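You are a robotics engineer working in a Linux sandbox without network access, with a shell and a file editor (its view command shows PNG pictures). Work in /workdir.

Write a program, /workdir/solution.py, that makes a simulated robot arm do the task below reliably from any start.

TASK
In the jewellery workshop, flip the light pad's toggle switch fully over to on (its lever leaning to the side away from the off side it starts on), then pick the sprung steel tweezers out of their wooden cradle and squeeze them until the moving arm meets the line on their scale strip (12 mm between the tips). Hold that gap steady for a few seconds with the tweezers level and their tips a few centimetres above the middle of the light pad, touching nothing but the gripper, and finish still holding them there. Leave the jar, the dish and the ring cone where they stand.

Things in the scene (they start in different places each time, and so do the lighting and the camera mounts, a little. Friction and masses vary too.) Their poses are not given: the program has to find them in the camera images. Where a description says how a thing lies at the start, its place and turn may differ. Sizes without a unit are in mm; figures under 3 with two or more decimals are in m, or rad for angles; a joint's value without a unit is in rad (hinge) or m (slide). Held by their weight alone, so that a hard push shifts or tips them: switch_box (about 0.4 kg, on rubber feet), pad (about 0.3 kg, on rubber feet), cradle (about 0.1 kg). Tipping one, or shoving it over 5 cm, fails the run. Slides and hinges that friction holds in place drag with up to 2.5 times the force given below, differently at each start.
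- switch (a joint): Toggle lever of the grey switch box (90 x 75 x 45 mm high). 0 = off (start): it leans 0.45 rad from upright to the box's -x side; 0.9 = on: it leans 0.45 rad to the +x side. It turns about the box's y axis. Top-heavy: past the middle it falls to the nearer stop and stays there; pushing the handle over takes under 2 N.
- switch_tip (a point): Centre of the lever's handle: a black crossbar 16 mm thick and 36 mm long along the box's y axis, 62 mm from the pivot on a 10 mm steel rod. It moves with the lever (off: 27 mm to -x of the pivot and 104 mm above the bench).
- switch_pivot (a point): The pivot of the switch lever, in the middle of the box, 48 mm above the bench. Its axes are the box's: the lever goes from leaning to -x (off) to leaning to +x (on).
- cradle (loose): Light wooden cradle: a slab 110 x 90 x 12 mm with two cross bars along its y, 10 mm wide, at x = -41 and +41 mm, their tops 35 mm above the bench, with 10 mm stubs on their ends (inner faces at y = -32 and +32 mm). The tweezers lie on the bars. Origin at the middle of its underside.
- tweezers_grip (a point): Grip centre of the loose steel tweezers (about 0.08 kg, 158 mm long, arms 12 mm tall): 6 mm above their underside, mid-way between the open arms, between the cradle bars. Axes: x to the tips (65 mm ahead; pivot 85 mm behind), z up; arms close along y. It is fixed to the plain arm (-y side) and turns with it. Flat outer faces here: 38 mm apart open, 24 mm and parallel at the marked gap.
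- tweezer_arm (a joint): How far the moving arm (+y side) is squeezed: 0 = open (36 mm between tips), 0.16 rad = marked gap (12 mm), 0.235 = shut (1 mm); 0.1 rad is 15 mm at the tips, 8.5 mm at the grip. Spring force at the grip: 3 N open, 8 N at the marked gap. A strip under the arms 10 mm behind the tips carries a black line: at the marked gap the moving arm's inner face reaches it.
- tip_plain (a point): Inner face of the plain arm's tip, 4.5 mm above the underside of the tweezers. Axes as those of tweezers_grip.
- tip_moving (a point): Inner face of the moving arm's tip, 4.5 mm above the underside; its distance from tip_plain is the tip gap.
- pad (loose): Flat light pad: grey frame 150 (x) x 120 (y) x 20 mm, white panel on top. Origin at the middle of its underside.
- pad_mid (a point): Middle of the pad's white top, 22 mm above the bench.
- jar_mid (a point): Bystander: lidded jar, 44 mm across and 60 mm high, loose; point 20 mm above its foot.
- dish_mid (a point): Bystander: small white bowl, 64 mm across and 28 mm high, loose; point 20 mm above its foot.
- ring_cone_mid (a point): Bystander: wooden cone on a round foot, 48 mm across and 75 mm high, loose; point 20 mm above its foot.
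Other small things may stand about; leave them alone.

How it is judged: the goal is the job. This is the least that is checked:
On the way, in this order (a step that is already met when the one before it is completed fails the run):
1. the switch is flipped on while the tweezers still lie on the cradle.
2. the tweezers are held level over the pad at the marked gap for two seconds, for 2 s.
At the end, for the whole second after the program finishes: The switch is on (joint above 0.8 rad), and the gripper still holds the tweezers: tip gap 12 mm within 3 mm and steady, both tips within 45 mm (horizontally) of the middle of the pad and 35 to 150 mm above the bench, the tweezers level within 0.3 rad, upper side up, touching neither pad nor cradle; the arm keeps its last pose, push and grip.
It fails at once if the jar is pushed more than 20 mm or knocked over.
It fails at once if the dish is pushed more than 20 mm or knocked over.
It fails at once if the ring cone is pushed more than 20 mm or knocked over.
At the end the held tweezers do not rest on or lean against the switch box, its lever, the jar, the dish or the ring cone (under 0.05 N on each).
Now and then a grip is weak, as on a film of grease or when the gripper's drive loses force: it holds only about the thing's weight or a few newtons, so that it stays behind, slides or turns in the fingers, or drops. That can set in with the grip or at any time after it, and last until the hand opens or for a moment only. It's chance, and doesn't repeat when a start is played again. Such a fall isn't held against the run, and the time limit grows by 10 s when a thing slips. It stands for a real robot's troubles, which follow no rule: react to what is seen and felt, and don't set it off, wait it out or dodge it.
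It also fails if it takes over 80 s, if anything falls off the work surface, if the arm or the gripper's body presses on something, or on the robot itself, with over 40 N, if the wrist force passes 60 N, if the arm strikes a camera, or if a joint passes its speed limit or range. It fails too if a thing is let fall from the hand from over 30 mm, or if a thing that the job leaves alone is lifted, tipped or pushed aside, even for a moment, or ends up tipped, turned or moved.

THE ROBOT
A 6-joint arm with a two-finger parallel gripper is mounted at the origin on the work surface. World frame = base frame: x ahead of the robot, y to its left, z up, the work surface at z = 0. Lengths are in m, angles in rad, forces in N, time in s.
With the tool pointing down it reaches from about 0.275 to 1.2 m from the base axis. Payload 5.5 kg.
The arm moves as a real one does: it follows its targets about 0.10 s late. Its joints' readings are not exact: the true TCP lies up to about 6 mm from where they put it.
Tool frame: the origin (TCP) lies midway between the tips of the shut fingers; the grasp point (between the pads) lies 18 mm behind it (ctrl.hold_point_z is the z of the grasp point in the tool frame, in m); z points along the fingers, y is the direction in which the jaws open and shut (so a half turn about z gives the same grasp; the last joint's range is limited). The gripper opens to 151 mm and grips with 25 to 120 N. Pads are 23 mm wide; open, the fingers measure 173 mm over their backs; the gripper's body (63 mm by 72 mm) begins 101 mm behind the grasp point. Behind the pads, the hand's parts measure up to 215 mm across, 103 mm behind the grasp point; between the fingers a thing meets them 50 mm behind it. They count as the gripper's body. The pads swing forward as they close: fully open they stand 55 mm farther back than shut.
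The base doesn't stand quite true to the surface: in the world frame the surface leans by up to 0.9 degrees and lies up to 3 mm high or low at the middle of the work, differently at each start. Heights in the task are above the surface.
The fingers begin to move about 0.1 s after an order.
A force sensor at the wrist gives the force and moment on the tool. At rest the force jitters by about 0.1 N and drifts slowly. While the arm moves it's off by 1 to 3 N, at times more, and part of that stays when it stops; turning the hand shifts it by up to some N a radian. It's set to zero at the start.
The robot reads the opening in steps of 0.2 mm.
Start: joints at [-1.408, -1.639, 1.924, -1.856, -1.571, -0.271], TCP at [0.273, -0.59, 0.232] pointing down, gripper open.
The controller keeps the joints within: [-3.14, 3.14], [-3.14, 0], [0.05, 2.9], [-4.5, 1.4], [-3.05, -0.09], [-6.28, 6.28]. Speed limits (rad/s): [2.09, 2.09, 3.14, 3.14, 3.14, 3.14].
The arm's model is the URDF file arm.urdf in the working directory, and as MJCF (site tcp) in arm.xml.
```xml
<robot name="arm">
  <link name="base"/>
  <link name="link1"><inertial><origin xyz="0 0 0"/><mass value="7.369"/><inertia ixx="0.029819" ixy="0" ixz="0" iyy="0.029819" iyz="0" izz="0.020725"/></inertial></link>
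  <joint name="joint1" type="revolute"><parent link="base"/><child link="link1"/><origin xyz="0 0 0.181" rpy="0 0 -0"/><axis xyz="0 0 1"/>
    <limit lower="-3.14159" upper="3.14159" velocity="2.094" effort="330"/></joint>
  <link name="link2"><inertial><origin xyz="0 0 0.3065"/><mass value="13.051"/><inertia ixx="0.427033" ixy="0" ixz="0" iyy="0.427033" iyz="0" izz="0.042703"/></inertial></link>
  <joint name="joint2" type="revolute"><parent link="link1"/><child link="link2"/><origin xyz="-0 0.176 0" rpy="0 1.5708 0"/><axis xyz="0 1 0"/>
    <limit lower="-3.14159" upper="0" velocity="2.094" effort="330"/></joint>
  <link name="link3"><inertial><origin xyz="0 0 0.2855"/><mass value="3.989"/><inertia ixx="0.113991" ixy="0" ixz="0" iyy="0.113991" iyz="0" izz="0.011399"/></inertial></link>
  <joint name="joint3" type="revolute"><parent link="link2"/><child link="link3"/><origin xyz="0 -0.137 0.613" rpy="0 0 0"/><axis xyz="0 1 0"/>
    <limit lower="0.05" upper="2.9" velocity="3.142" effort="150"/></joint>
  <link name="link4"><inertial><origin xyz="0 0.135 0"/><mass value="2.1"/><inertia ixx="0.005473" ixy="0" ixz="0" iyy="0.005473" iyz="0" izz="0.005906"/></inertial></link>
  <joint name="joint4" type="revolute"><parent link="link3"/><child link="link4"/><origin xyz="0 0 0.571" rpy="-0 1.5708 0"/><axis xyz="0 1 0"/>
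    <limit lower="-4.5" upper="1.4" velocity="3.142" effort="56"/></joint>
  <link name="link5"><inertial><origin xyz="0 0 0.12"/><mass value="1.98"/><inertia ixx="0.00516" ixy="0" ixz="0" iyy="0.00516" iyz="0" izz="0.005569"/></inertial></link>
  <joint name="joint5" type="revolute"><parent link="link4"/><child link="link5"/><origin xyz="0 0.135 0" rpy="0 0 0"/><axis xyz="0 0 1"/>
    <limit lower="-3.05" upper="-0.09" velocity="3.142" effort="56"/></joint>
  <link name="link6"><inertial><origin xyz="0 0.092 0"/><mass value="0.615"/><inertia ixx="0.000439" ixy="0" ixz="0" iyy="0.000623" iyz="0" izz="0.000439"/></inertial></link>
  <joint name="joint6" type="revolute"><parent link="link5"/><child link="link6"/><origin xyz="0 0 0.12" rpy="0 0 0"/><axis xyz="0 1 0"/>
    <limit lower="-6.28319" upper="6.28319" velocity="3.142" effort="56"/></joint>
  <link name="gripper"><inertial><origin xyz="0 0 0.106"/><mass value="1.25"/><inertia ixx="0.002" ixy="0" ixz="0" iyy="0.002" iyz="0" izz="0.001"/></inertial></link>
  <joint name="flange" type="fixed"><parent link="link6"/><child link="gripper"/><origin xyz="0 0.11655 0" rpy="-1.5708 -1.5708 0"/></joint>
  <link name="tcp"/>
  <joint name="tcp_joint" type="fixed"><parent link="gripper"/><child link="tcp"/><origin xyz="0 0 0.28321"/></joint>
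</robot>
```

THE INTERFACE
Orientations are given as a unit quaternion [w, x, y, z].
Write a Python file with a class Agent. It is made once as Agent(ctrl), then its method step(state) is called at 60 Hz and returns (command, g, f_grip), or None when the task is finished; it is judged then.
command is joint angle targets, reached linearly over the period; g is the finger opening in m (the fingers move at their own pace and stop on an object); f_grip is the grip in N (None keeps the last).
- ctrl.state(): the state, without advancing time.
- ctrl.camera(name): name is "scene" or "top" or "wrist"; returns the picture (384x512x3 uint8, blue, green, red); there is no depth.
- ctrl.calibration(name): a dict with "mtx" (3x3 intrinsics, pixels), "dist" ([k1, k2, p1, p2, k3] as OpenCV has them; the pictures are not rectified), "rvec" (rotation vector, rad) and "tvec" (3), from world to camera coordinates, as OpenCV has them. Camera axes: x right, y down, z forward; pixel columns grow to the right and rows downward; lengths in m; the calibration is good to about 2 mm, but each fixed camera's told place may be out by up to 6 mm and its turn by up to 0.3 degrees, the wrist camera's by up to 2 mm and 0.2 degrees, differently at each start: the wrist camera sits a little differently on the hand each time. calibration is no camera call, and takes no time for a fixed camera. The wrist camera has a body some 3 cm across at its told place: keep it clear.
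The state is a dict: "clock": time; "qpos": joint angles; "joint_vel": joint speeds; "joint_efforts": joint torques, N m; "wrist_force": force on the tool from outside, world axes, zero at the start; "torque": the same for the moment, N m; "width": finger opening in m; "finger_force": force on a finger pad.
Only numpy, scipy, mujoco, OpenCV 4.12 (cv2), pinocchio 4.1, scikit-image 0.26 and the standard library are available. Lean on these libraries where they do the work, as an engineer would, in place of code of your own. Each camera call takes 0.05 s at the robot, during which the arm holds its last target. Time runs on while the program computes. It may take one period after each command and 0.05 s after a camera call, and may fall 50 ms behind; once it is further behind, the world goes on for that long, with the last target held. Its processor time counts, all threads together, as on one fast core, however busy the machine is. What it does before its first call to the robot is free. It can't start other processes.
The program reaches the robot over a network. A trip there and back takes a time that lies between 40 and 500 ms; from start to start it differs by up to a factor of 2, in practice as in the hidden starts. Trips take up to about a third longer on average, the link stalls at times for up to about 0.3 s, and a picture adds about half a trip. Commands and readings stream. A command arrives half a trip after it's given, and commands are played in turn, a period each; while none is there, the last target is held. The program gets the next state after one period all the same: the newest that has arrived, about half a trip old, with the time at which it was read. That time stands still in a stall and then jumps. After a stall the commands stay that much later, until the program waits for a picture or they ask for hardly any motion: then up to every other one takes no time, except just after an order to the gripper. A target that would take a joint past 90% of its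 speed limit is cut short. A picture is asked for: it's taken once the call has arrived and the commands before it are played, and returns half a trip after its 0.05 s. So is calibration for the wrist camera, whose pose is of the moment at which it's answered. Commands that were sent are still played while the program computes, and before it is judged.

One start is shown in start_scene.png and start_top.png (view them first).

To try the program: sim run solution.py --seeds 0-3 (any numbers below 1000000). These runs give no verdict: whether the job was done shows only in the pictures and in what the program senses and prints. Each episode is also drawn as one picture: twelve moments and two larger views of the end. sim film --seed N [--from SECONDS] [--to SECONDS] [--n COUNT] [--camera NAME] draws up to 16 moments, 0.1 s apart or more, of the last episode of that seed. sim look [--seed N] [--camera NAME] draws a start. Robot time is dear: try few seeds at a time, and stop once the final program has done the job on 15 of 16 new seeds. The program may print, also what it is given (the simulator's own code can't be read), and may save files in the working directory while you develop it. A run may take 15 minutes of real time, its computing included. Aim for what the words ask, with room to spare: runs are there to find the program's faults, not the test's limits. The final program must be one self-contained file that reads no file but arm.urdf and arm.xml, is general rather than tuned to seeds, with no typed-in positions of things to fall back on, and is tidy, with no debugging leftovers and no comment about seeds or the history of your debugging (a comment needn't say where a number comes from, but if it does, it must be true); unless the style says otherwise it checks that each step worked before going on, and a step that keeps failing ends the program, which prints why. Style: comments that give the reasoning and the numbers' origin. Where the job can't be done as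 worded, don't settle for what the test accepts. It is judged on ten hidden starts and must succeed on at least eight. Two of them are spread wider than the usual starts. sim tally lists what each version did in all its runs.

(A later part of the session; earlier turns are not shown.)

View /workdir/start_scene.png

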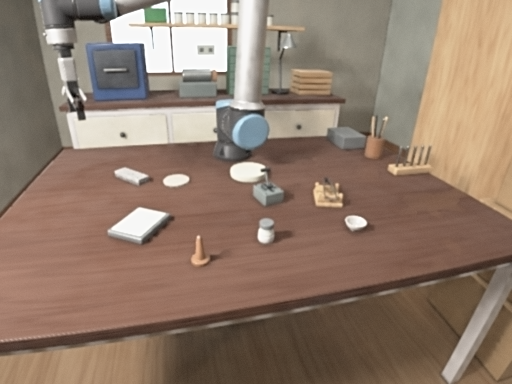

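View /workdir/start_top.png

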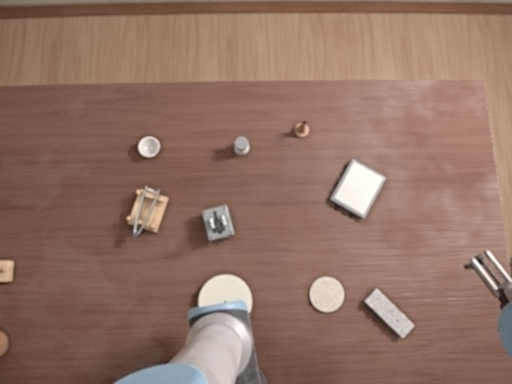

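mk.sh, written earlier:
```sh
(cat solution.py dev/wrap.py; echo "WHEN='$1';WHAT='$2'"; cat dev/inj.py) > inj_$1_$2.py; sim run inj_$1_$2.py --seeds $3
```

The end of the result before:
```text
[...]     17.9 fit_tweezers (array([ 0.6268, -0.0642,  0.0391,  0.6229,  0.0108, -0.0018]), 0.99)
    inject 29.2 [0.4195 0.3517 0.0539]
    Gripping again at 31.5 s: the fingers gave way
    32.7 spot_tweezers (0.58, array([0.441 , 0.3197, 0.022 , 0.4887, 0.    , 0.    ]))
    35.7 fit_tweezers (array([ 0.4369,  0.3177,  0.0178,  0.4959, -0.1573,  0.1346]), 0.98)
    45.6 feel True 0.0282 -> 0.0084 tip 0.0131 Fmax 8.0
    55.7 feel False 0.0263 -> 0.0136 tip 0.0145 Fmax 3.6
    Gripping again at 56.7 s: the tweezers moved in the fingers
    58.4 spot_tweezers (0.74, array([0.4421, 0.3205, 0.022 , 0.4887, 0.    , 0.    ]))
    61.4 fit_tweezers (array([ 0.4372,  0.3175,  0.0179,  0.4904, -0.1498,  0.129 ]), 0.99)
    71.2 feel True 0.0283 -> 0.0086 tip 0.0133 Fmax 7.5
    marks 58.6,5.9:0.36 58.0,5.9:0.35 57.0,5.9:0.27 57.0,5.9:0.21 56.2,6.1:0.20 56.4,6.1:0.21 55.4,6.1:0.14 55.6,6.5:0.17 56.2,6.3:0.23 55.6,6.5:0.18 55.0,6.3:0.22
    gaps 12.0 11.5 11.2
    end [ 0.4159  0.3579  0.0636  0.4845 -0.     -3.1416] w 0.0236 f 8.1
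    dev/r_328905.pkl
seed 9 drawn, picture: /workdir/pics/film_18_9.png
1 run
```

```bash
cd /workdir; cat > dev/t7.py <<'E'
import sys,pickle,glob,time; sys.path.insert(0,'.')
from solution import *
R,C,L=pickle.load(open('dev/r_328905.pkl','rb'));o=[]
for c in [c for c in C if c[0]=='find_mark' and c[2][2][1]>.003][:10]:
    lab,g=View(*R[c[1][0]]).plan(c[2][0]@pose(MARK),.014,.016,.0001);o.append(cv2.cvtColor(lab,cv2.COLOR_Lab2BGR)*255)
    print(lab[130:150,100:220:4,0].mean(0).round())
a=np.vstack([np.hstack(o[:5]),np.hstack(o[5:])])
R,C,L=pickle.load(open('dev/r_294418.pkl','rb'));c=[c for c in C if c[0]=='fit_tweezers'][1];o=[]
for i in c[1]:
    T=c[3][0];lab,g=View(*R[i]).plan(T@pose((-.015,0,.005)),.1,.035,.00025);im=cv2.cvtColor(lab,cv2.COLOR_Lab2BGR)*255;r=np.dstack([steel_response(lab)*500]*3)
    for p in tweezers_outline()[0]:
        for m in (im,r): cv2.circle(m,(int((p[1]+.035)/.00025),int((p[0]+.115)/.00025)),2,(0,0,255),-1)
    o.append(np.hstack([im,r]).transpose(1,0,2))
b=np.hstack(o);cv2.imwrite('m.png',np.vstack([a[:,:1600],b[:,:1600]]))
E
python dev/t7.py
```

View /workdir/m.png

```text
[56. 56. 55. 54. 54. 53. 51. 48. 45. 42. 36. 29. 23. 21. 22. 25. 29. 31.
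 35. 43. 53. 60. 60. 60. 60. 60. 59. 58. 56. 56.]
[55. 55. 54. 53. 52. 51. 49. 47. 45. 42. 36. 28. 23. 21. 22. 24. 27. 29.
 33. 42. 52. 59. 60. 60. 60. 60. 59. 58. 56. 56.]
[54. 55. 53. 52. 51. 50. 49. 47. 45. 42. 37. 31. 28. 27. 27. 29. 33. 36.
 40. 47. 54. 60. 61. 61. 61. 61. 60. 59. 57. 57.]
[60. 62. 62. 63. 64. 63. 63. 61. 60. 57. 51. 45. 41. 39. 41. 43. 47. 50.
 53. 58. 61. 64. 64. 63. 63. 63. 61. 60. 58. 58.]
[64. 64. 65. 65. 64. 61. 58. 56. 53. 52. 48. 41. 36. 33. 34. 38. 44. 43.
 43. 47. 60. 69. 67. 65. 63. 63. 63. 62. 60. 59.]
[65. 65. 65. 66. 65. 62. 60. 57. 55. 53. 49. 41. 36. 33. 34. 37. 42. 41.
 43. 47. 60. 70. 67. 65. 63. 63. 63. 62. 60. 58.]
[66. 67. 67. 67. 66. 65. 62. 59. 57. 56. 53. 47. 42. 40. 41. 44. 47. 47.
 48. 51. 62. 71. 68. 66. 65. 65. 65. 64. 62. 60.]
[65. 65. 66. 66. 65. 63. 61. 58. 56. 54. 51. 45. 39. 34. 35. 36. 39. 39.
 40. 43. 57. 70. 67. 65. 63. 63. 63. 62. 60. 59.]
[65. 65. 66. 66. 65. 63. 61. 58. 55. 53. 50. 44. 38. 33. 33. 34. 37. 40.
 42. 45. 57. 67. 65. 63. 62. 62. 62. 61. 60. 58.]
[66. 67. 67. 68. 67. 65. 63. 61. 58. 57. 55. 50. 45. 41. 41. 41. 43. 45.
 47. 50. 60. 68. 66. 64. 63. 63. 64. 63. 61. 60.]
[ WARN:0@0.509] global loadsave.cpp:1063 imwrite_ Unsupported depth image for selected encoder is fallbacked to CV_8U.
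```

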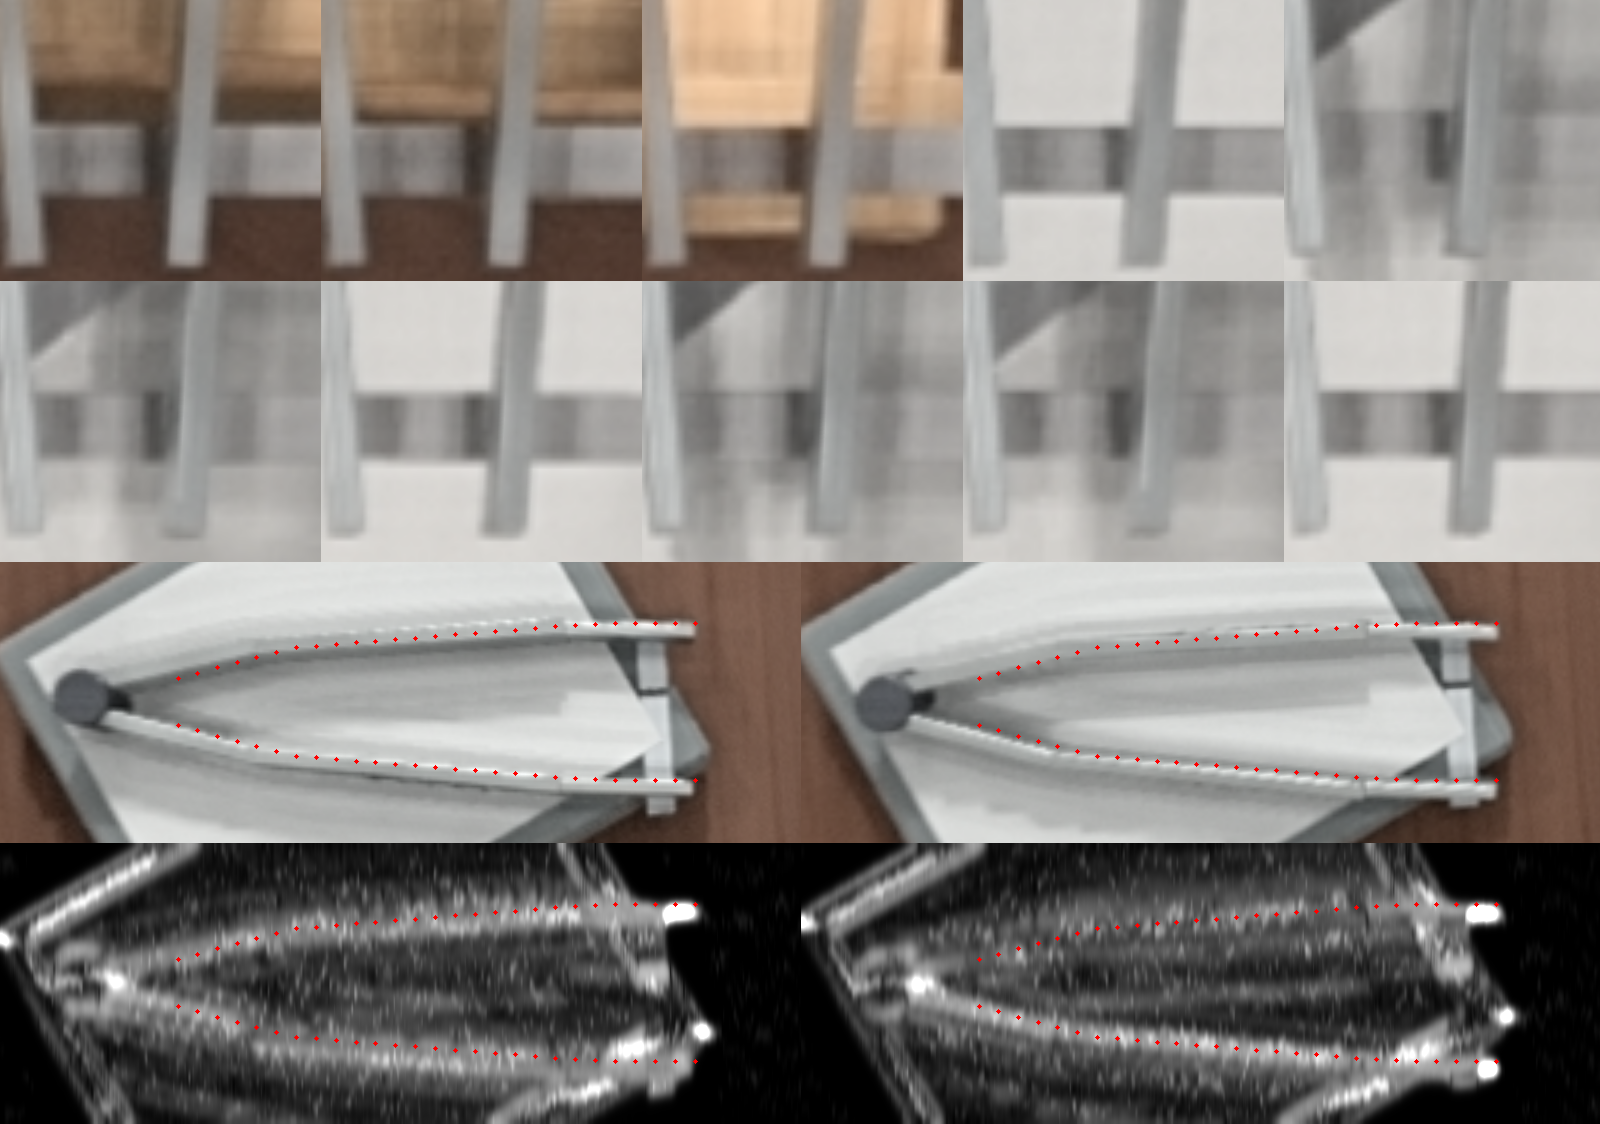

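```bash
cd /workdir; PYTHONPATH=dev python - <<'E'
from ed import Ed
with Ed() as e:
    e("""    contrast = np.maximum(np.minimum(padded[:, :-2 * reach], padded[:, 2 * reach:]) - yellow, 0)
""","""    sides = np.minimum(padded[:, :-2 * reach], padded[:, 2 * reach:])
    contrast = np.maximum(sides - yellow - 0.4, 0)      # less the camera's colour noise
""")
    e("least, reaches, z_sigma, tilt_sigma):","least, reaches, tilt_sigma):")
    e("""    The sigmas say how far the start's height and levelness are trusted. Returns the pose and
    the share of outline points that found a peak within 1.2 pixels.
""","""    The start is level, and `tilt_sigma` says how far that is trusted. Returns the pose and the
    share of outline points that found a peak within 1.2 pixels.
""")
    e("30 * MM, z_sigma, 0.5","30 * MM, 15 * MM, 0.5")
    e("* MM, 15 * MM, 1e-4)","* MM, 1e-4)")
    e.between("def fit_tweezers","def find_clutter",'''def fit_tweezers(views, rough):
    return fit_outline(views, rough, tweezers_outline(), steel_response, 0.12,
                       np.array([8, 6, 4, 3, 3]) * MM, 0.2)


def find_mark(view, held, expected, reach):
    """The likeliest place of the scale's black line near an expected one, and its contrast.

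    Places are in the tweezers' frame; `reach` is how far to search along x and y.
    """
    step, flank = 0.2 * MM, 10
    lab, grid = view.plan(held @ pose(expected), reach[0] + 3 * MM, reach[1] + 3 * MM, step)
    light = cv2.blur(lab[..., 0], (3, 25))          # the line is about 6 mm long and 1 mm wide
    beside = np.minimum(np.roll(light, flank, axis=1), np.roll(light, -flank, axis=1))
    score = (beside - light) / (beside + 10) * (cv2.blur(chroma(lab), (15, 25)) < 10)
    score[np.any(np.abs(grid[..., :2]) > reach, axis=-1)] = 0
    return expected + grid[peak_of(score)], score.max()


def find_tips(view, held):
    """The y of the moving and the plain tip's inner face, from the arms' thin front ends."""
    points, normals = tweezers_outline(MARKED_ANGLE, np.arange(35, 64, 2) * MM)
    offset, _ = search_across(view, apply(held, points), normals @ held[:3, :3].T,
                              steel_response, 6 * MM)
    return np.median(np.split(offset, 2), axis=1) + np.array([1, -1]) * MARKED_GAP / 2


''')
    e("""TIP_THICKNESS = 3.5 * MM
""","")
    e("(x, |y|, z), the tips' thickness, and the black line.","(x, |y|, z), and the middle of the black line.")
    e.between("    def trouble_seen","    def grip_is_sound",'''    def trouble_seen(self, view):
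        """What a wrist picture shows to be wrong with the grip, or None.

        The camera sits 24 mm to one side, so a turn of 0.2 rad between the pads shifts the black
        line and the tips sideways by 1 to 2 mm. In some lights the line is faint and in others the
        arms are, so either being in its place is enough.
        """
        held, wide, narrow = self.hand() @ self.held, (10 * MM, 4 * MM), (4 * MM, MM)
        tips = find_tips(view, held)
        if self.first_seen is None:
            mark, contrast = find_mark(view, held, MARK, wide)
            self.first_seen, gap = (mark, tips), tips[0] - tips[1]
            if contrast < 0.1:
                return "the scale's line is out of sight"
            if abs(gap - MARKED_GAP) > 3 * MM:      # later on the finger opening vouches for it
                return f"the tips are {gap / MM:.1f} mm apart"
            return None
        mark, first_tips = self.first_seen
        in_place, nearby = (find_mark(view, held, mark, reach)[1] for reach in (narrow, wide))
        if in_place > max(0.2, 0.6 * nearby) or np.all(np.abs(tips - first_tips) < 1.1 * MM):
            return None
        return "the tweezers moved in the fingers"

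''')
    e("self.mark = None            # where their black line showed when they were gripped","self.first_seen = None      # where their black line and their tips showed when gripped")
    e("self.held, self.mark, self.trouble = held","self.held, self.first_seen, self.trouble = held")
    e('''def spot_tweezers(view, centre, radius):
    """Rough level pose of the open tweezers near a point: two steel arms and a dark pivot."""
    step = 1.5 * MM
''','''def spot_tweezers(view, centre, radius, yaws, step):
    """Score and best level pose of the open tweezers near a point: two arms and a dark pivot."""
''')
    e("for yaw in np.arange(0, 2 * np.pi, np.radians(4)):","for yaw in yaws:")
    e("dark = cv2.blur(np.clip((85 - lab[..., 0] - 3 * chroma(lab)) / 25, 0, 1), (6, 6))","dark = cv2.blur(np.clip((85 - lab[..., 0] - 3 * chroma(lab)) / 35, 0, 1), (disc, disc))")
    e("""    pivot_row = round(PIVOT_X / step)
    n, rows, columns = round(radius / step), -pivot_row + 5,""","""    pivot_row, disc = round(PIVOT_X / step), round(12 * MM / step)     # the pivot is 14 mm across
    n, rows, columns = round(radius / step), disc - pivot_row,""")
    e.between("            score, rough = spot_tweezers(view","        raise Failure(\"the tweezers cannot",'''            score, rough = spot_tweezers(view, centre, radius, np.radians(range(0, 360, 4)), 1.5 * MM)
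            if score < least:
                continue
            # Open, the fingertips stand 55 mm above the TCP, and so still clear the lever.
            point, yaw, z = rough[:3, 3], yaw_of(rough), rough[2, 3] + 75 * MM
            if self.over_pad(apply(rough, (MASS_X, 0, 0)), margin=-8 * MM):
                # With their centre of mass on the pad they lie flat on it. That fixes their height
                # better than two views do, in which glints against the white can cost 10 mm.
                view = yield from self.look(point, yaw, z, 35 * MM)
                score, tweezers = spot_tweezers(view, np.r_[point[:2], self.pad[2, 3] + ARM_HALF_HEIGHT],
                                                20 * MM, yaw + np.radians(range(-6, 7)), MM)
                if score > least:
                    return tweezers
            else:
                views = []
                for aside in (-45 * MM, 45 * MM):
                    views.append((yield from self.look(point, yaw, z, 35 * MM, aside)))
                tweezers, share = fit_tweezers(views, rough)
                if share > 0.5:
                    return tweezers
''')
    e("""        self.opening = OPEN
        for shift""","""        self.opening = OPEN
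        least = 0.14        # they score 0.2 or more, other things about 0.1 at most
        for shift""")
s=open('dev/wrap.py').read()
s=s.replace("tr('find_gap',None)","tr('find_tips',None)").replace("'%.1f'%(c[3]*1e3) for c in CALLS if c[0]=='find_gap'","'%.1f/%.1f'%((c[3][0]-c[3][1])*1e3,c[3].mean()*1e3) for c in CALLS if c[0]=='find_tips'")
open('dev/wrap.py','w').write(s)
E
cat > dev/t5.py <<'E'
import sys,pickle,glob,time; sys.path.insert(0,'.')
from solution import *
np.set_printoptions(precision=4,suppress=True,linewidth=200)
def sh(T): return None if T is None else np.r_[T[:3,3],Rotation.from_matrix(T[:3,:3]).as_euler('ZYX')]
Y=np.radians(range(0,360,4))
for f in sorted(glob.glob('dev/r_*')):
    R,C,L=pickle.load(open(f,'rb'));print(f);n=0;o=[];seen=set()
    def V(i,hide=False):
        v=View(*R[i])
        if hide:
            H=v.camera@np.linalg.inv(np.linalg.inv(Arm().forward(L[0][1]))@camera_pose(R[1][1]))
            for c in OPEN_HAND: v.hide(apply(H,c))
        return v
    for name,ii,a,r in C:
        if name=='spot_tweezers':
            v=V(ii[0],1)
            s,T=spot_tweezers(v,*a[:2],Y,.0015);print('spot',round(float(s),2),sh(T),'decoy',[round(float(spot_tweezers(v,T[:3,3]+o,.06,Y,.0015)[0]),2) for o in ((0,.13,0),(0,-.13,0))])
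        if name=='fit_tweezers':
            T,s=fit_tweezers([V(i,1) for i in ii],a[0]);print('fit',sh(T),round(s,2),'was',sh(r[0]))
            if len(a)>1 and a[1]:
                for i in ii: s,T=spot_tweezers(V(i,1),a[0][:3,3],.02,yaw_of(a[0])+np.radians(range(-6,7)),.001);print('   fine',round(float(s),2),sh(T))
        if name=='find_mark' and ii[0] not in seen:
            seen.add(ii[0]);v=V(ii[0]);m,s=find_mark(v,a[0],MARK,(.010,.004));t=find_tips(v,a[0])*1e3
            dec=max(find_mark(v,a[0],m+(0,-dy,0),(.004,.001))[1] for dy in (.0025,.004,.006))
            o.append('%.0f,%.1f:%.2f(%.2f) %.1f %.1f'%(m[0]*1e3,m[1]*1e3,s,dec,*t))
    print(' | '.join(o[:9]))
E
python dev/t5.py
```

```text
dev/r_294418.pkl
spot 0.53 [ 0.6049 -0.0545  0.041   0.0698  0.      0.    ] decoy [0.03, 0.06]
fit [ 0.6017 -0.0556  0.0409  0.0511 -0.0044 -0.0212] 0.96 was [ 0.6018 -0.0556  0.0409  0.0513 -0.0043 -0.022 ]
spot 0.21 [0.6074 0.3856 0.022  0.0698 0.     0.    ] decoy [0.06, 0.08]
fit [ 0.5912  0.3857  0.019   0.0945 -0.0662  0.044 ] 0.74 was [0.6124 0.3863 0.0315 0.0752 0.     0.    ]
   fine 0.27 [0.6062 0.3875 0.0315 0.1047 0.     0.    ]
   fine 0.24 [0.6083 0.3867 0.0315 0.0873 0.     0.    ]
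spot 0.21 [0.6059 0.3855 0.022  0.0698 0.     0.    ] decoy [0.06, 0.08]
fit [ 0.5924  0.3858  0.0195  0.0952 -0.0629  0.0286] 0.79 was [0.6131 0.3872 0.0315 0.0881 0.     0.    ]
   fine 0.27 [0.6066 0.3881 0.0315 0.0873 0.     0.    ]
   fine 0.24 [0.6088 0.3863 0.0315 0.0873 0.     0.    ]
spot 0.22 [0.6016 0.3839 0.022  0.0698 0.     0.    ] decoy [0.05, 0.06]
fit [ 0.5927  0.3857  0.0198  0.0955 -0.058   0.0283] 0.78 was [ 0.6135  0.3871  0.0315  0.0827  0.     -0.    ]
   fine 0.27 [0.6063 0.3874 0.0315 0.1047 0.     0.    ]
   fine 0.25 [0.6074 0.3865 0.0315 0.0873 0.     0.    ]
spot 0.17 [0.6015 0.3832 0.022  0.     0.     0.    ] decoy [0.07, 0.08]
fit [ 0.6069  0.3839  0.0261 -2.9034 -0.0867  0.4176] 0.48 was [ 0.5982  0.3819  0.0315 -2.8387 -0.      0.    ]
   fine 0.14 [ 0.5703  0.3788  0.0315 -2.81    0.      0.    ]
   fine 0.14 [ 0.5703  0.3786  0.0315 -2.7925  0.      0.    ]
spot 0.14 [0.6225 0.388  0.022  0.0698 0.     0.    ] decoy [0.05, 0.06]
fit [ 0.5885  0.3853  0.0181  0.0964 -0.0729  0.0398] 0.76 was [0.6161 0.3871 0.0315 0.087  0.     0.    ]
   fine 0.27 [0.6034 0.388  0.0315 0.1047 0.     0.    ]
   fine 0.24 [0.6085 0.3868 0.0315 0.0873 0.     0.    ]
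spot 0.21 [0.6011 0.3853 0.022  0.0698 0.     0.    ] decoy [0.07, 0.1]
fit [ 0.5926  0.3858  0.0195  0.095  -0.0665  0.0231] 0.78 was [ 0.6107  0.3864  0.0315  0.0837 -0.      0.    ]
   fine 0.27 [0.6039 0.3876 0.0315 0.1047 0.     0.    ]
   fine 0.24 [0.6091 0.386  0.0315 0.0873 0.     0.    ]
56,8.1:0.49(0.00) 8.0 -4.0 | 56,8.3:0.48(0.02) 8.0 -4.2 | 56,8.3:0.46(0.00) 7.8 -4.2 | 56,7.9:0.58(0.00) 9.0 -3.8 | 49,3.5:0.08(0.30) 9.8 0.0
dev/r_312283.pkl
spot 0.64 [ 0.547 -0.247  0.041  0.     0.     0.   ] decoy [0.08, 0.03]
fit [ 0.5422 -0.2461  0.0365  0.0136 -0.0163 -0.0224] 0.98 was [ 0.5418 -0.246   0.0366  0.0132 -0.0079 -0.0126]
59,7.3:0.47(0.00) 8.0 -5.0 | 56,7.3:0.49(0.00) 7.8 -5.2 | 57,7.1:0.68(0.00) 7.8 -5.0 | 57,7.1:0.64(0.01) 7.5 -5.0 | 57,7.1:0.64(0.01) 7.5 -5.0 | 57,7.1:0.65(0.01) 7.5 -5.0 | 57,7.1:0.63(0.01) 7.5 -5.0 | 57,7.1:0.63(0.01) 7.5 -5.0 | 57,7.1:0.64(0.01) 7.5 -5.0
dev/r_314303.pkl
spot 0.55 [ 0.5774  0.0993  0.041  -0.2793  0.      0.    ] decoy [0.08, 0.03]
fit [ 0.5731  0.1008  0.0398 -0.2542 -0.0021 -0.0181] 0.98 was [ 0.5723  0.101   0.0398 -0.2547  0.0041 -0.0126]
57,6.3:0.54(0.02) 7.5 -5.8 | 58,6.3:0.58(0.02) 7.5 -5.8 | 57,6.5:0.56(0.00) 7.2 -5.8 | 57,6.5:0.57(0.00) 7.2 -5.8 | 57,6.5:0.57(0.00) 7.2 -5.8 | 57,6.5:0.57(0.00) 7.2 -5.8 | 57,6.5:0.57(0.00) 7.2 -5.8 | 57,6.5:0.57(0.00) 7.2 -5.8 | 57,6.5:0.57(0.00) 7.2 -5.8
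dev/r_316412.pkl
spot 0.61 [ 0.506   0.2037  0.041  -0.2793  0.      0.    ] decoy [0.04, 0.08]
fit [ 0.5036  0.2028  0.0403 -0.2533  0.0045 -0.0104] 0.98 was [ 0.5036  0.2028  0.0405 -0.2517  0.0093 -0.0075]
spot 0.5 [ 0.3791  0.0805  0.022  -0.8378  0.      0.    ] decoy [0.11, 0.09]
fit [ 0.3755  0.0839  0.0205 -0.7791 -0.1568  0.1455] 0.99 was [ 0.3739  0.0851  0.0205 -0.7835 -0.1567  0.1141]
57,6.7:0.52(0.13) 6.5 -5.5 | 57,6.7:0.52(0.08) 6.5 -5.8 | 57,7.1:0.39(0.01) 7.0 -5.2 | 57,6.9:0.48(0.00) 7.2 -5.2 | 56,6.9:0.44(0.00) 7.0 -5.2 | 56,6.7:0.48(0.01) 7.0 -5.2 | 56,6.7:0.49(0.02) 7.0 -5.2 | 56,6.7:0.47(0.01) 7.0 -5.2 | 56,6.7:0.49(0.01) 7.0 -5.2
dev/r_318038.pkl
spot 0.69 [ 0.6583 -0.0001  0.041  -0.1396  0.      0.    ] decoy [0.08, 0.02]
fit [ 0.6541  0.0002  0.0393 -0.1261  0.0115 -0.0171] 0.98 was [ 0.6542  0.0002  0.0393 -0.1259  0.0126 -0.0203]
spot 0.4 [ 0.5895 -0.3528  0.022  -0.1396  0.      0.    ] decoy [0.09, 0.07]
fit [ 0.5921 -0.3536  0.0274 -0.148   0.0155 -0.0606] 0.98 was [ 0.5918 -0.3533  0.027  -0.1495  0.     -0.    ]
   fine 0.47 [ 0.5915 -0.3531  0.027  -0.1396  0.      0.    ]
   fine 0.44 [ 0.5925 -0.3533  0.027  -0.1571  0.      0.    ]
56,7.3:0.47(0.00) 7.5 -4.8 | 56,7.3:0.47(0.00) 7.2 -5.0 | 56,7.3:0.49(0.00) 7.2 -5.0 | 56,7.5:0.43(0.00) 7.2 -4.8 | 56,7.5:0.45(0.00) 7.2 -4.8 | 55,7.7:0.49(0.00) 7.5 -4.5 | 55,7.7:0.52(0.00) 7.5 -4.5 | 55,7.7:0.50(0.03) 7.8 -4.5 | 55,7.5:0.49(0.00) 7.8 -4.5
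dev/r_321370.pkl
spot 0.46 [ 0.5945 -0.2518  0.041  -0.2793  0.      0.    ] decoy [0.11, 0.04]
fit [ 0.5901 -0.2503  0.0393 -0.2461  0.0198 -0.002 ] 1.0 was [ 0.5893 -0.2502  0.0393 -0.2461  0.0136 -0.0009]
57,8.3:0.44(0.00) 9.5 -3.3 | 57,8.3:0.42(0.00) 9.5 -3.3 | 58,8.5:0.31(0.00) 9.5 -3.5 | 58,8.5:0.33(0.01) 9.5 -3.5 | 58,8.5:0.32(0.01) 9.5 -3.5 | 57,8.5:0.34(0.01) 9.5 -3.5 | 57,8.5:0.34(0.01) 9.5 -3.5 | 58,8.5:0.33(0.01) 9.5 -3.5 | 58,8.5:0.34(0.01) 9.5 -3.5
dev/r_328905.pkl
spot 0.54 [ 0.6306 -0.0631  0.041   0.6283  0.      0.    ] decoy [0.03, 0.04]
fit [ 0.6268 -0.0642  0.0391  0.6229  0.0108 -0.0006] 0.99 was [ 0.6268 -0.0642  0.0391  0.6229  0.0108 -0.0018]
spot 0.48 [0.4423 0.3204 0.022  0.4887 0.     0.    ] decoy [0.09, 0.05]
fit [ 0.437   0.3178  0.0178  0.4958 -0.1565  0.1329] 0.98 was [ 0.4369  0.3177  0.0178  0.4959 -0.1573  0.1346]
spot 0.59 [0.4435 0.3212 0.022  0.4887 0.     0.    ] decoy [0.1, 0.05]
fit [ 0.4372  0.3175  0.0179  0.4905 -0.1519  0.1331] 0.99 was [ 0.4372  0.3175  0.0179  0.4904 -0.1498  0.129 ]
58,5.7:0.43(0.00) 6.2 -5.8 | 58,5.7:0.41(0.00) 6.2 -5.8 | 57,5.7:0.33(0.00) 6.2 -6.0 | 57,5.9:0.26(0.00) 6.0 -6.0 | 56,6.1:0.27(0.00) 5.8 -5.8 | 56,6.1:0.28(0.00) 6.0 -5.8 | 55,6.3:0.21(0.00) 6.5 -5.8 | 56,6.3:0.28(0.00) 5.8 -5.5 | 55,6.3:0.30(0.00) 5.8 -5.8
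dev/r_344454.pkl
spot 0.76 [ 0.5129 -0.2266  0.041  -0.2094  0.      0.    ] decoy [0.06, 0.03]
fit [ 0.509  -0.2258  0.0395 -0.2134  0.0173 -0.0333] 0.97 was [ 0.509  -0.2257  0.0396 -0.2135  0.0161 -0.0284]
spot 0.64 [ 0.447  -0.0334  0.022  -0.1396  0.      0.    ] decoy [0.04, 0.06]
fit [ 0.4385 -0.032   0.0176 -0.1172 -0.1422 -0.0942] 0.97 was [ 0.4388 -0.032   0.0176 -0.1175 -0.1393 -0.087 ]
56,7.9:0.50(0.00) 8.0 -3.8 | 56,7.7:0.51(0.00) 8.0 -4.2 | 56,7.7:0.50(0.00) 7.8 -4.2 | 54,8.7:0.45(0.03) 7.8 -3.5 | 54,8.9:0.44(0.08) 7.8 -3.8 | 54,8.9:0.43(0.08) 7.8 -3.8 | 54,8.9:0.33(0.16) 8.0 -3.3 | 54,8.9:0.35(0.16) 8.0 -3.3 | 54,8.9:0.35(0.16) 8.0 -3.3
dev/r_356301.pkl
spot 0.62 [0.5092 0.244  0.041  0.0698 0.     0.    ] decoy [0.03, 0.03]
fit [ 0.509   0.2437  0.044   0.0571  0.0107 -0.0113] 0.99 was [ 0.5089  0.2437  0.044   0.057   0.0141 -0.012 ]
spot 0.49 [ 0.6227 -0.0756  0.022  -0.2094  0.      0.    ] decoy [0.09, 0.06]
fit [ 0.6189 -0.0744  0.025  -0.2044 -0.1695  0.1609] 0.86 was [ 0.6189 -0.0742  0.0247 -0.2032 -0.1596  0.1829]
57,6.7:0.50(0.00) 7.0 -5.2 | 57,6.7:0.51(0.00) 7.0 -5.2 | 57,6.7:0.53(0.00) 7.0 -5.2 | 57,6.7:0.50(0.00) 6.8 -5.2 | 54,7.1:0.47(0.00) 7.5 -4.2 | 54,7.1:0.52(0.00) 7.2 -4.5 | 54,7.1:0.51(0.00) 7.2 -4.5 | 54,7.1:0.49(0.00) 7.5 -4.5 | 54,7.1:0.48(0.00) 7.2 -4.5
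```

```bash
cd /workdir; sh dev/mk.sh hold pitch 7; sh dev/mk.sh hold drop 9; cat solution.py dev/wrap.py > devrun.py; sim run devrun.py --seeds 10-15 | grep -v "drawn"
```

```text
seed 7: ran (60.26 s, 1.21 s of it while the program computed)
  peaks (forces smoothed over 0.04 s; joint_speed as a share of its limit): {'wrist_N': 16.61, 'joint_speed': 0.59}
  printed:
    4.7 find_rectangle [ 0.5814  0.382   0.0253  2.6895 -0.     -0.    ]
    7.2 find_rectangle [ 0.6587 -0.2853  0.0447  0.07    0.      0.    ]
    7.2 find_lean -0.47
    12.2 find_rectangle [ 0.6589 -0.2852  0.0435  0.0693 -0.     -0.    ]
    12.2 find_lean 0.44
    13.8 spot_tweezers (0.53, array([ 0.6049, -0.0545,  0.041 ,  0.0698,  0.    ,  0.    ]))
    16.3 fit_tweezers (array([ 0.6015, -0.0556,  0.0409,  0.0524, -0.0019, -0.0278]), 0.99)
    inject 26.6417 [0.5096 0.3762 0.0623]
    37.8 feel False 0.0433 -> 0.0303 tip 0.0312 Fmax 2.3
    Gripping again at 38.6 s: the tweezers moved in the fingers
    40.2 spot_tweezers (0.21, array([0.6073, 0.3856, 0.022 , 0.0698, 0.    , 0.    ]))
    41.9 spot_tweezers (0.26, array([0.6102, 0.3868, 0.0313, 0.0873, 0.    , 0.    ]))
    48.3 feel True 0.0373 -> 0.0259 tip 0.0306 Fmax 13.4
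    marks 56.4,8.1:0.48 55.8,8.1:0.50 56.2,8.1:0.46 56.2,7.9:0.58 47.2,12.1:0.55 48.6,9.3:0.58 48.0,9.3:0.49 48.2,9.3:0.51 48.2,9.1:0.53 48.0,9.1:0.53 48.2,9.1:0.53 48.2,9.1:0.52 48.2,9.1:0.54 48.2,9.1:0.52 48.2,9.1:0.53
    gaps 12.2/1.9 12.2/1.9 12.2/1.6 12.8/2.6 10.5/4.8 10.5/1.5 10.0/2.0 8.8/1.6 11.8/3.9 10.5/3.0 11.5/3.5 12.0/3.8 12.0/3.8 12.0/3.8 10.8/3.1
    end [ 0.5096  0.3762  0.0752  0.0813 -0.      3.1416] w 0.0236 f 7.8
    dev/r_294418.pkl
seed 7 drawn, picture: /workdir/pics/film_19_7.png
1 run
seed 9: ran (57.49 s, 1.11 s of it while the program computed)
  peaks (forces smoothed over 0.04 s; joint_speed as a share of its limit): {'wrist_N': 10.73, 'joint_speed': 0.58}
  printed:
    5.1 find_rectangle [ 0.4796  0.3914  0.0167  2.7297 -0.     -0.    ]
    8.1 find_rectangle [ 0.5706 -0.3346  0.0459  0.0256 -0.      0.    ]
    8.1 find_lean -0.45
    13.1 find_rectangle [ 0.5708 -0.3345  0.0452  0.0225 -0.     -0.    ]
    13.1 find_lean 0.46
    14.9 spot_tweezers (0.55, array([ 0.6306, -0.0631,  0.041 ,  0.6283,  0.    ,  0.    ]))
    17.9 fit_tweezers (array([ 0.6268, -0.0642,  0.0391,  0.6231,  0.0101, -0.0052]), 0.99)
    inject 29.2 [0.4195 0.3517 0.0539]
    Gripping again at 31.5 s: the fingers gave way
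    32.7 spot_tweezers (0.49, array([0.4437, 0.3211, 0.022 , 0.4887, 0.    , 0.    ]))
    35.7 fit_tweezers (array([ 0.4375,  0.318 ,  0.0179,  0.5029, -0.1542,  0.1253]), 0.97)
    45.5 feel True 0.0284 -> 0.0089 tip 0.0136 Fmax 7.6
    marks 56.6,5.9:0.42 57.6,5.7:0.42 57.0,5.7:0.34 57.2,5.9:0.27 55.8,6.3:0.26 55.4,6.3:0.30 55.4,6.3:0.24 55.2,6.3:0.27 55.2,6.3:0.29 55.4,6.3:0.29 55.2,6.3:0.29 55.2,6.3:0.29 55.2,6.3:0.29
    gaps 12.0/0.3 12.0/0.3 12.2/0.1 12.0/0.0 11.5/0.0 11.5/0.0 12.2/0.4 12.0/0.3 11.8/0.4 11.8/0.4 11.8/0.4 11.8/0.4 12.0/0.3
    end [ 0.4159  0.3579  0.0639  0.4845 -0.     -3.1416] w 0.0236 f 8.1
    dev/r_328905.pkl
seed 9 drawn, picture: /workdir/pics/film_20_9.png
1 run
seed 10: ran (31.37 s, 0.83 s of it while the program computed)
  peaks (forces smoothed over 0.04 s; joint_speed as a share of its limit): {'wrist_N': 4.83, 'joint_speed': 0.58}
  printed:
    3.9 find_rectangle [ 0.6414  0.2385  0.0201  2.6412 -0.     -0.    ]
    6.5 find_rectangle [ 0.4556 -0.3417  0.0425 -0.7531 -0.      0.    ]
    6.5 find_lean -0.6
    11.7 find_rectangle [ 0.4556 -0.3414  0.0435 -0.7539  0.     -0.    ]
    11.7 find_lean 0.46
    13.5 spot_tweezers (0.69, array([0.5132, 0.0215, 0.041 , 0.6283, 0.    , 0.    ]))
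    16.2 fit_tweezers (array([ 0.5094,  0.0193,  0.0406,  0.6431,  0.0126, -0.0102]), 0.98)
    marks 57.8,9.1:0.49 57.6,9.1:0.49 57.0,9.1:0.49 56.8,9.1:0.50 56.8,9.1:0.49 56.6,9.3:0.50 56.8,9.1:0.50 56.6,9.3:0.51 56.6,9.3:0.50
    gaps 12.0/3.0 12.2/3.1 12.2/2.9 11.8/2.9 11.8/2.9 11.8/2.9 11.8/2.9 11.8/2.9 11.8/2.9
    end [0.5844 0.1946 0.0538 0.656  0.     3.1416] w 0.0237 f 8.7
    dev/r_355554.pkl
seed 11: ran (33.9 s, 0.85 s of it while the program computed)
  peaks (forces smoothed over 0.04 s; joint_speed as a share of its limit): {'wrist_N': 3.56, 'joint_speed': 0.58}
  printed:
    3.4 find_rectangle [ 0.6095  0.0813  0.0152  3.0914 -0.      0.    ]
    5.6 find_rectangle [ 0.4237  0.3362  0.0372 -0.5615 -0.      0.    ]
    5.6 find_lean -0.48
    10.7 find_rectangle [ 0.4235  0.3364  0.0383 -0.5612 -0.      0.    ]
    10.7 find_lean 0.43
    13.8 spot_tweezers (0.65, array([ 0.5047, -0.3202,  0.041 , -0.4887,  0.    ,  0.    ]))
    16.6 fit_tweezers (array([ 0.5014, -0.3178,  0.0365, -0.4854, -0.0027, -0.0278]), 0.98)
    marks 55.8,6.3:0.50 55.6,6.3:0.50 55.8,6.3:0.49 55.8,6.1:0.55 55.8,6.1:0.48 55.8,5.9:0.47 55.8,5.9:0.47 55.8,6.1:0.48 55.8,6.1:0.47 55.8,6.1:0.47
    gaps 12.2/0.6 12.2/0.4 12.2/0.4 12.2/0.4 12.2/0.4 12.2/0.4 12.2/0.4 12.2/0.4 12.2/0.4 12.2/0.4
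    end [ 0.5452  0.1138  0.0489 -0.4674  0.      3.1416] w 0.0237 f 8.6
    dev/r_305891.pkl
seed 12: ran (30.72 s, 0.85 s of it while the program computed)
  peaks (forces smoothed over 0.04 s; joint_speed as a share of its limit): {'wrist_N': 6.09, 'joint_speed': 0.58}
  printed:
    4.0 find_rectangle [ 0.584   0.2127  0.0196 -2.9653 -0.      0.    ]
    6.0 find_rectangle [ 0.4883 -0.2379  0.0473 -0.409  -0.      0.    ]
    6.0 find_lean -0.46
    10.9 find_rectangle [ 0.4886 -0.2377  0.0468 -0.4071 -0.     -0.    ]
    10.9 find_lean 0.44
    12.6 spot_tweezers (0.7, array([ 0.6262,  0.0452,  0.041 , -0.2094,  0.    ,  0.    ]))
    15.1 fit_tweezers (array([ 0.6244,  0.0444,  0.0414, -0.2093,  0.0006, -0.0363]), 1.0)
    marks 58.0,7.5:0.57 57.6,7.5:0.57 57.4,7.5:0.57 57.4,7.5:0.55 57.4,7.5:0.52 57.4,7.5:0.53 57.4,7.5:0.53 57.2,7.5:0.53 57.4,7.5:0.53 57.4,7.5:0.53
    gaps 12.2/1.6 12.8/1.6 12.2/1.4 11.8/1.4 11.5/1.2 11.5/1.5 11.8/1.4 11.5/1.5 11.8/1.4 11.2/1.4
    end [ 0.5142  0.2305  0.0533 -0.2508  0.      3.1416] w 0.0237 f 8.5
    dev/r_313699.pkl
seed 13: ran (30.87 s, 0.82 s of it while the program computed)
  peaks (forces smoothed over 0.04 s; joint_speed as a share of its limit): {'wrist_N': 6.11, 'joint_speed': 0.59}
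  printed:
    3.9 find_rectangle [ 0.6275  0.277   0.0205  2.9571 -0.     -0.    ]
    6.0 find_rectangle [ 0.6874 -0.2145  0.0433 -0.1603 -0.      0.    ]
    6.0 find_lean -0.45
    10.8 find_rectangle [ 0.6876 -0.2144  0.043  -0.1582 -0.      0.    ]
    10.8 find_lean 0.46
    12.4 spot_tweezers (0.46, array([ 0.5652,  0.0294,  0.041 , -0.8378,  0.    ,  0.    ]))
    15.3 fit_tweezers (array([ 0.5637,  0.0312,  0.0409, -0.8115,  0.0134,  0.0098]), 0.99)
    marks 56.4,5.9:0.50 56.2,5.9:0.49 56.2,5.9:0.48 56.4,5.9:0.40 56.2,5.9:0.42 56.2,5.9:0.42 56.4,5.9:0.42 56.4,5.9:0.42 56.4,5.9:0.41 56.4,5.9:0.42
    gaps 12.2/0.1 12.2/0.1 12.2/-0.1 8.0/-0.5 8.0/-0.5 8.2/-0.4 8.0/-0.5 8.0/-0.5 8.0/-0.5 8.0/-0.5
    end [ 0.5766  0.3279  0.0542 -0.7843 -0.      3.1416] w 0.0237 f 8.4
    dev/r_351163.pkl
seed 14: ran (33.68 s, 0.78 s of it while the program computed)
  peaks (forces smoothed over 0.04 s; joint_speed as a share of its limit): {'wrist_N': 5.32, 'joint_speed': 0.57}
  printed:
    4.6 find_rectangle [ 0.5126  0.3225  0.0164  3.0357  0.     -0.    ]
    6.5 find_rectangle [ 0.6142 -0.073   0.0438  0.4944  0.      0.    ]
    6.5 find_lean -0.46
    11.4 find_rectangle [ 0.6143 -0.0729  0.0441  0.495   0.     -0.    ]
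    11.4 find_lean 0.46
    13.0 spot_tweezers (0.64, array([ 0.4606, -0.2037,  0.041 ,  0.4189,  0.    ,  0.    ]))
    15.7 fit_tweezers (array([ 0.4568, -0.2046,  0.0406,  0.4295, -0.0012, -0.012 ]), 1.0)
    marks 56.2,6.5:0.43 56.2,6.3:0.43 56.4,6.3:0.37 56.2,6.5:0.25 56.2,6.3:0.28 56.4,6.3:0.28 56.2,6.3:0.28 56.2,6.5:0.28 56.4,6.3:0.28 56.4,6.3:0.27
    gaps 12.0/0.7 12.0/0.7 12.2/0.6 11.8/0.6 11.5/0.5 11.8/0.6 11.5/0.5 11.8/0.6 11.5/0.5 11.8/0.6
    end [0.4481 0.2904 0.0502 0.4615 0.     3.1416] w 0.0237 f 8.5
    dev/r_328814.pkl
seed 15: ran (32.48 s, 0.82 s of it while the program computed)
  peaks (forces smoothed over 0.04 s; joint_speed as a share of its limit): {'wrist_N': 3.18, 'joint_speed': 0.58}
  printed:
    3.5 find_rectangle [0.5268 0.0777 0.0184 0.1274 0.     0.    ]
    5.5 find_rectangle [ 0.4458  0.2806  0.0459 -0.4364 -0.     -0.    ]
    5.5 find_lean -0.45
    10.5 find_rectangle [ 0.4459  0.2807  0.0449 -0.4356 -0.      0.    ]
    10.5 find_lean 0.46
    13.4 spot_tweezers (0.73, array([ 0.4647, -0.3204,  0.041 , -0.5585,  0.    ,  0.    ]))
    15.7 fit_tweezers (array([ 0.4604, -0.3174,  0.0346, -0.5637,  0.009 ,  0.023 ]), 0.99)
    marks 56.6,10.3:0.44 55.6,10.3:0.43 55.6,10.3:0.42 55.6,10.3:0.35 55.8,10.3:0.34 55.8,10.3:0.34 55.8,10.3:0.34 55.8,10.3:0.33 55.8,10.3:0.34 55.8,10.3:0.34
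    gaps 11.8/4.1 12.0/4.0 11.8/3.9 11.2/3.9 11.5/3.8 11.5/3.8 11.5/3.8 11.5/3.8 11.5/3.8 11.5/3.8
    end [ 0.4656  0.1156  0.0522 -0.5535  0.      3.1416] w 0.0237 f 8.5
    dev/r_310241.pkl
6 run
```

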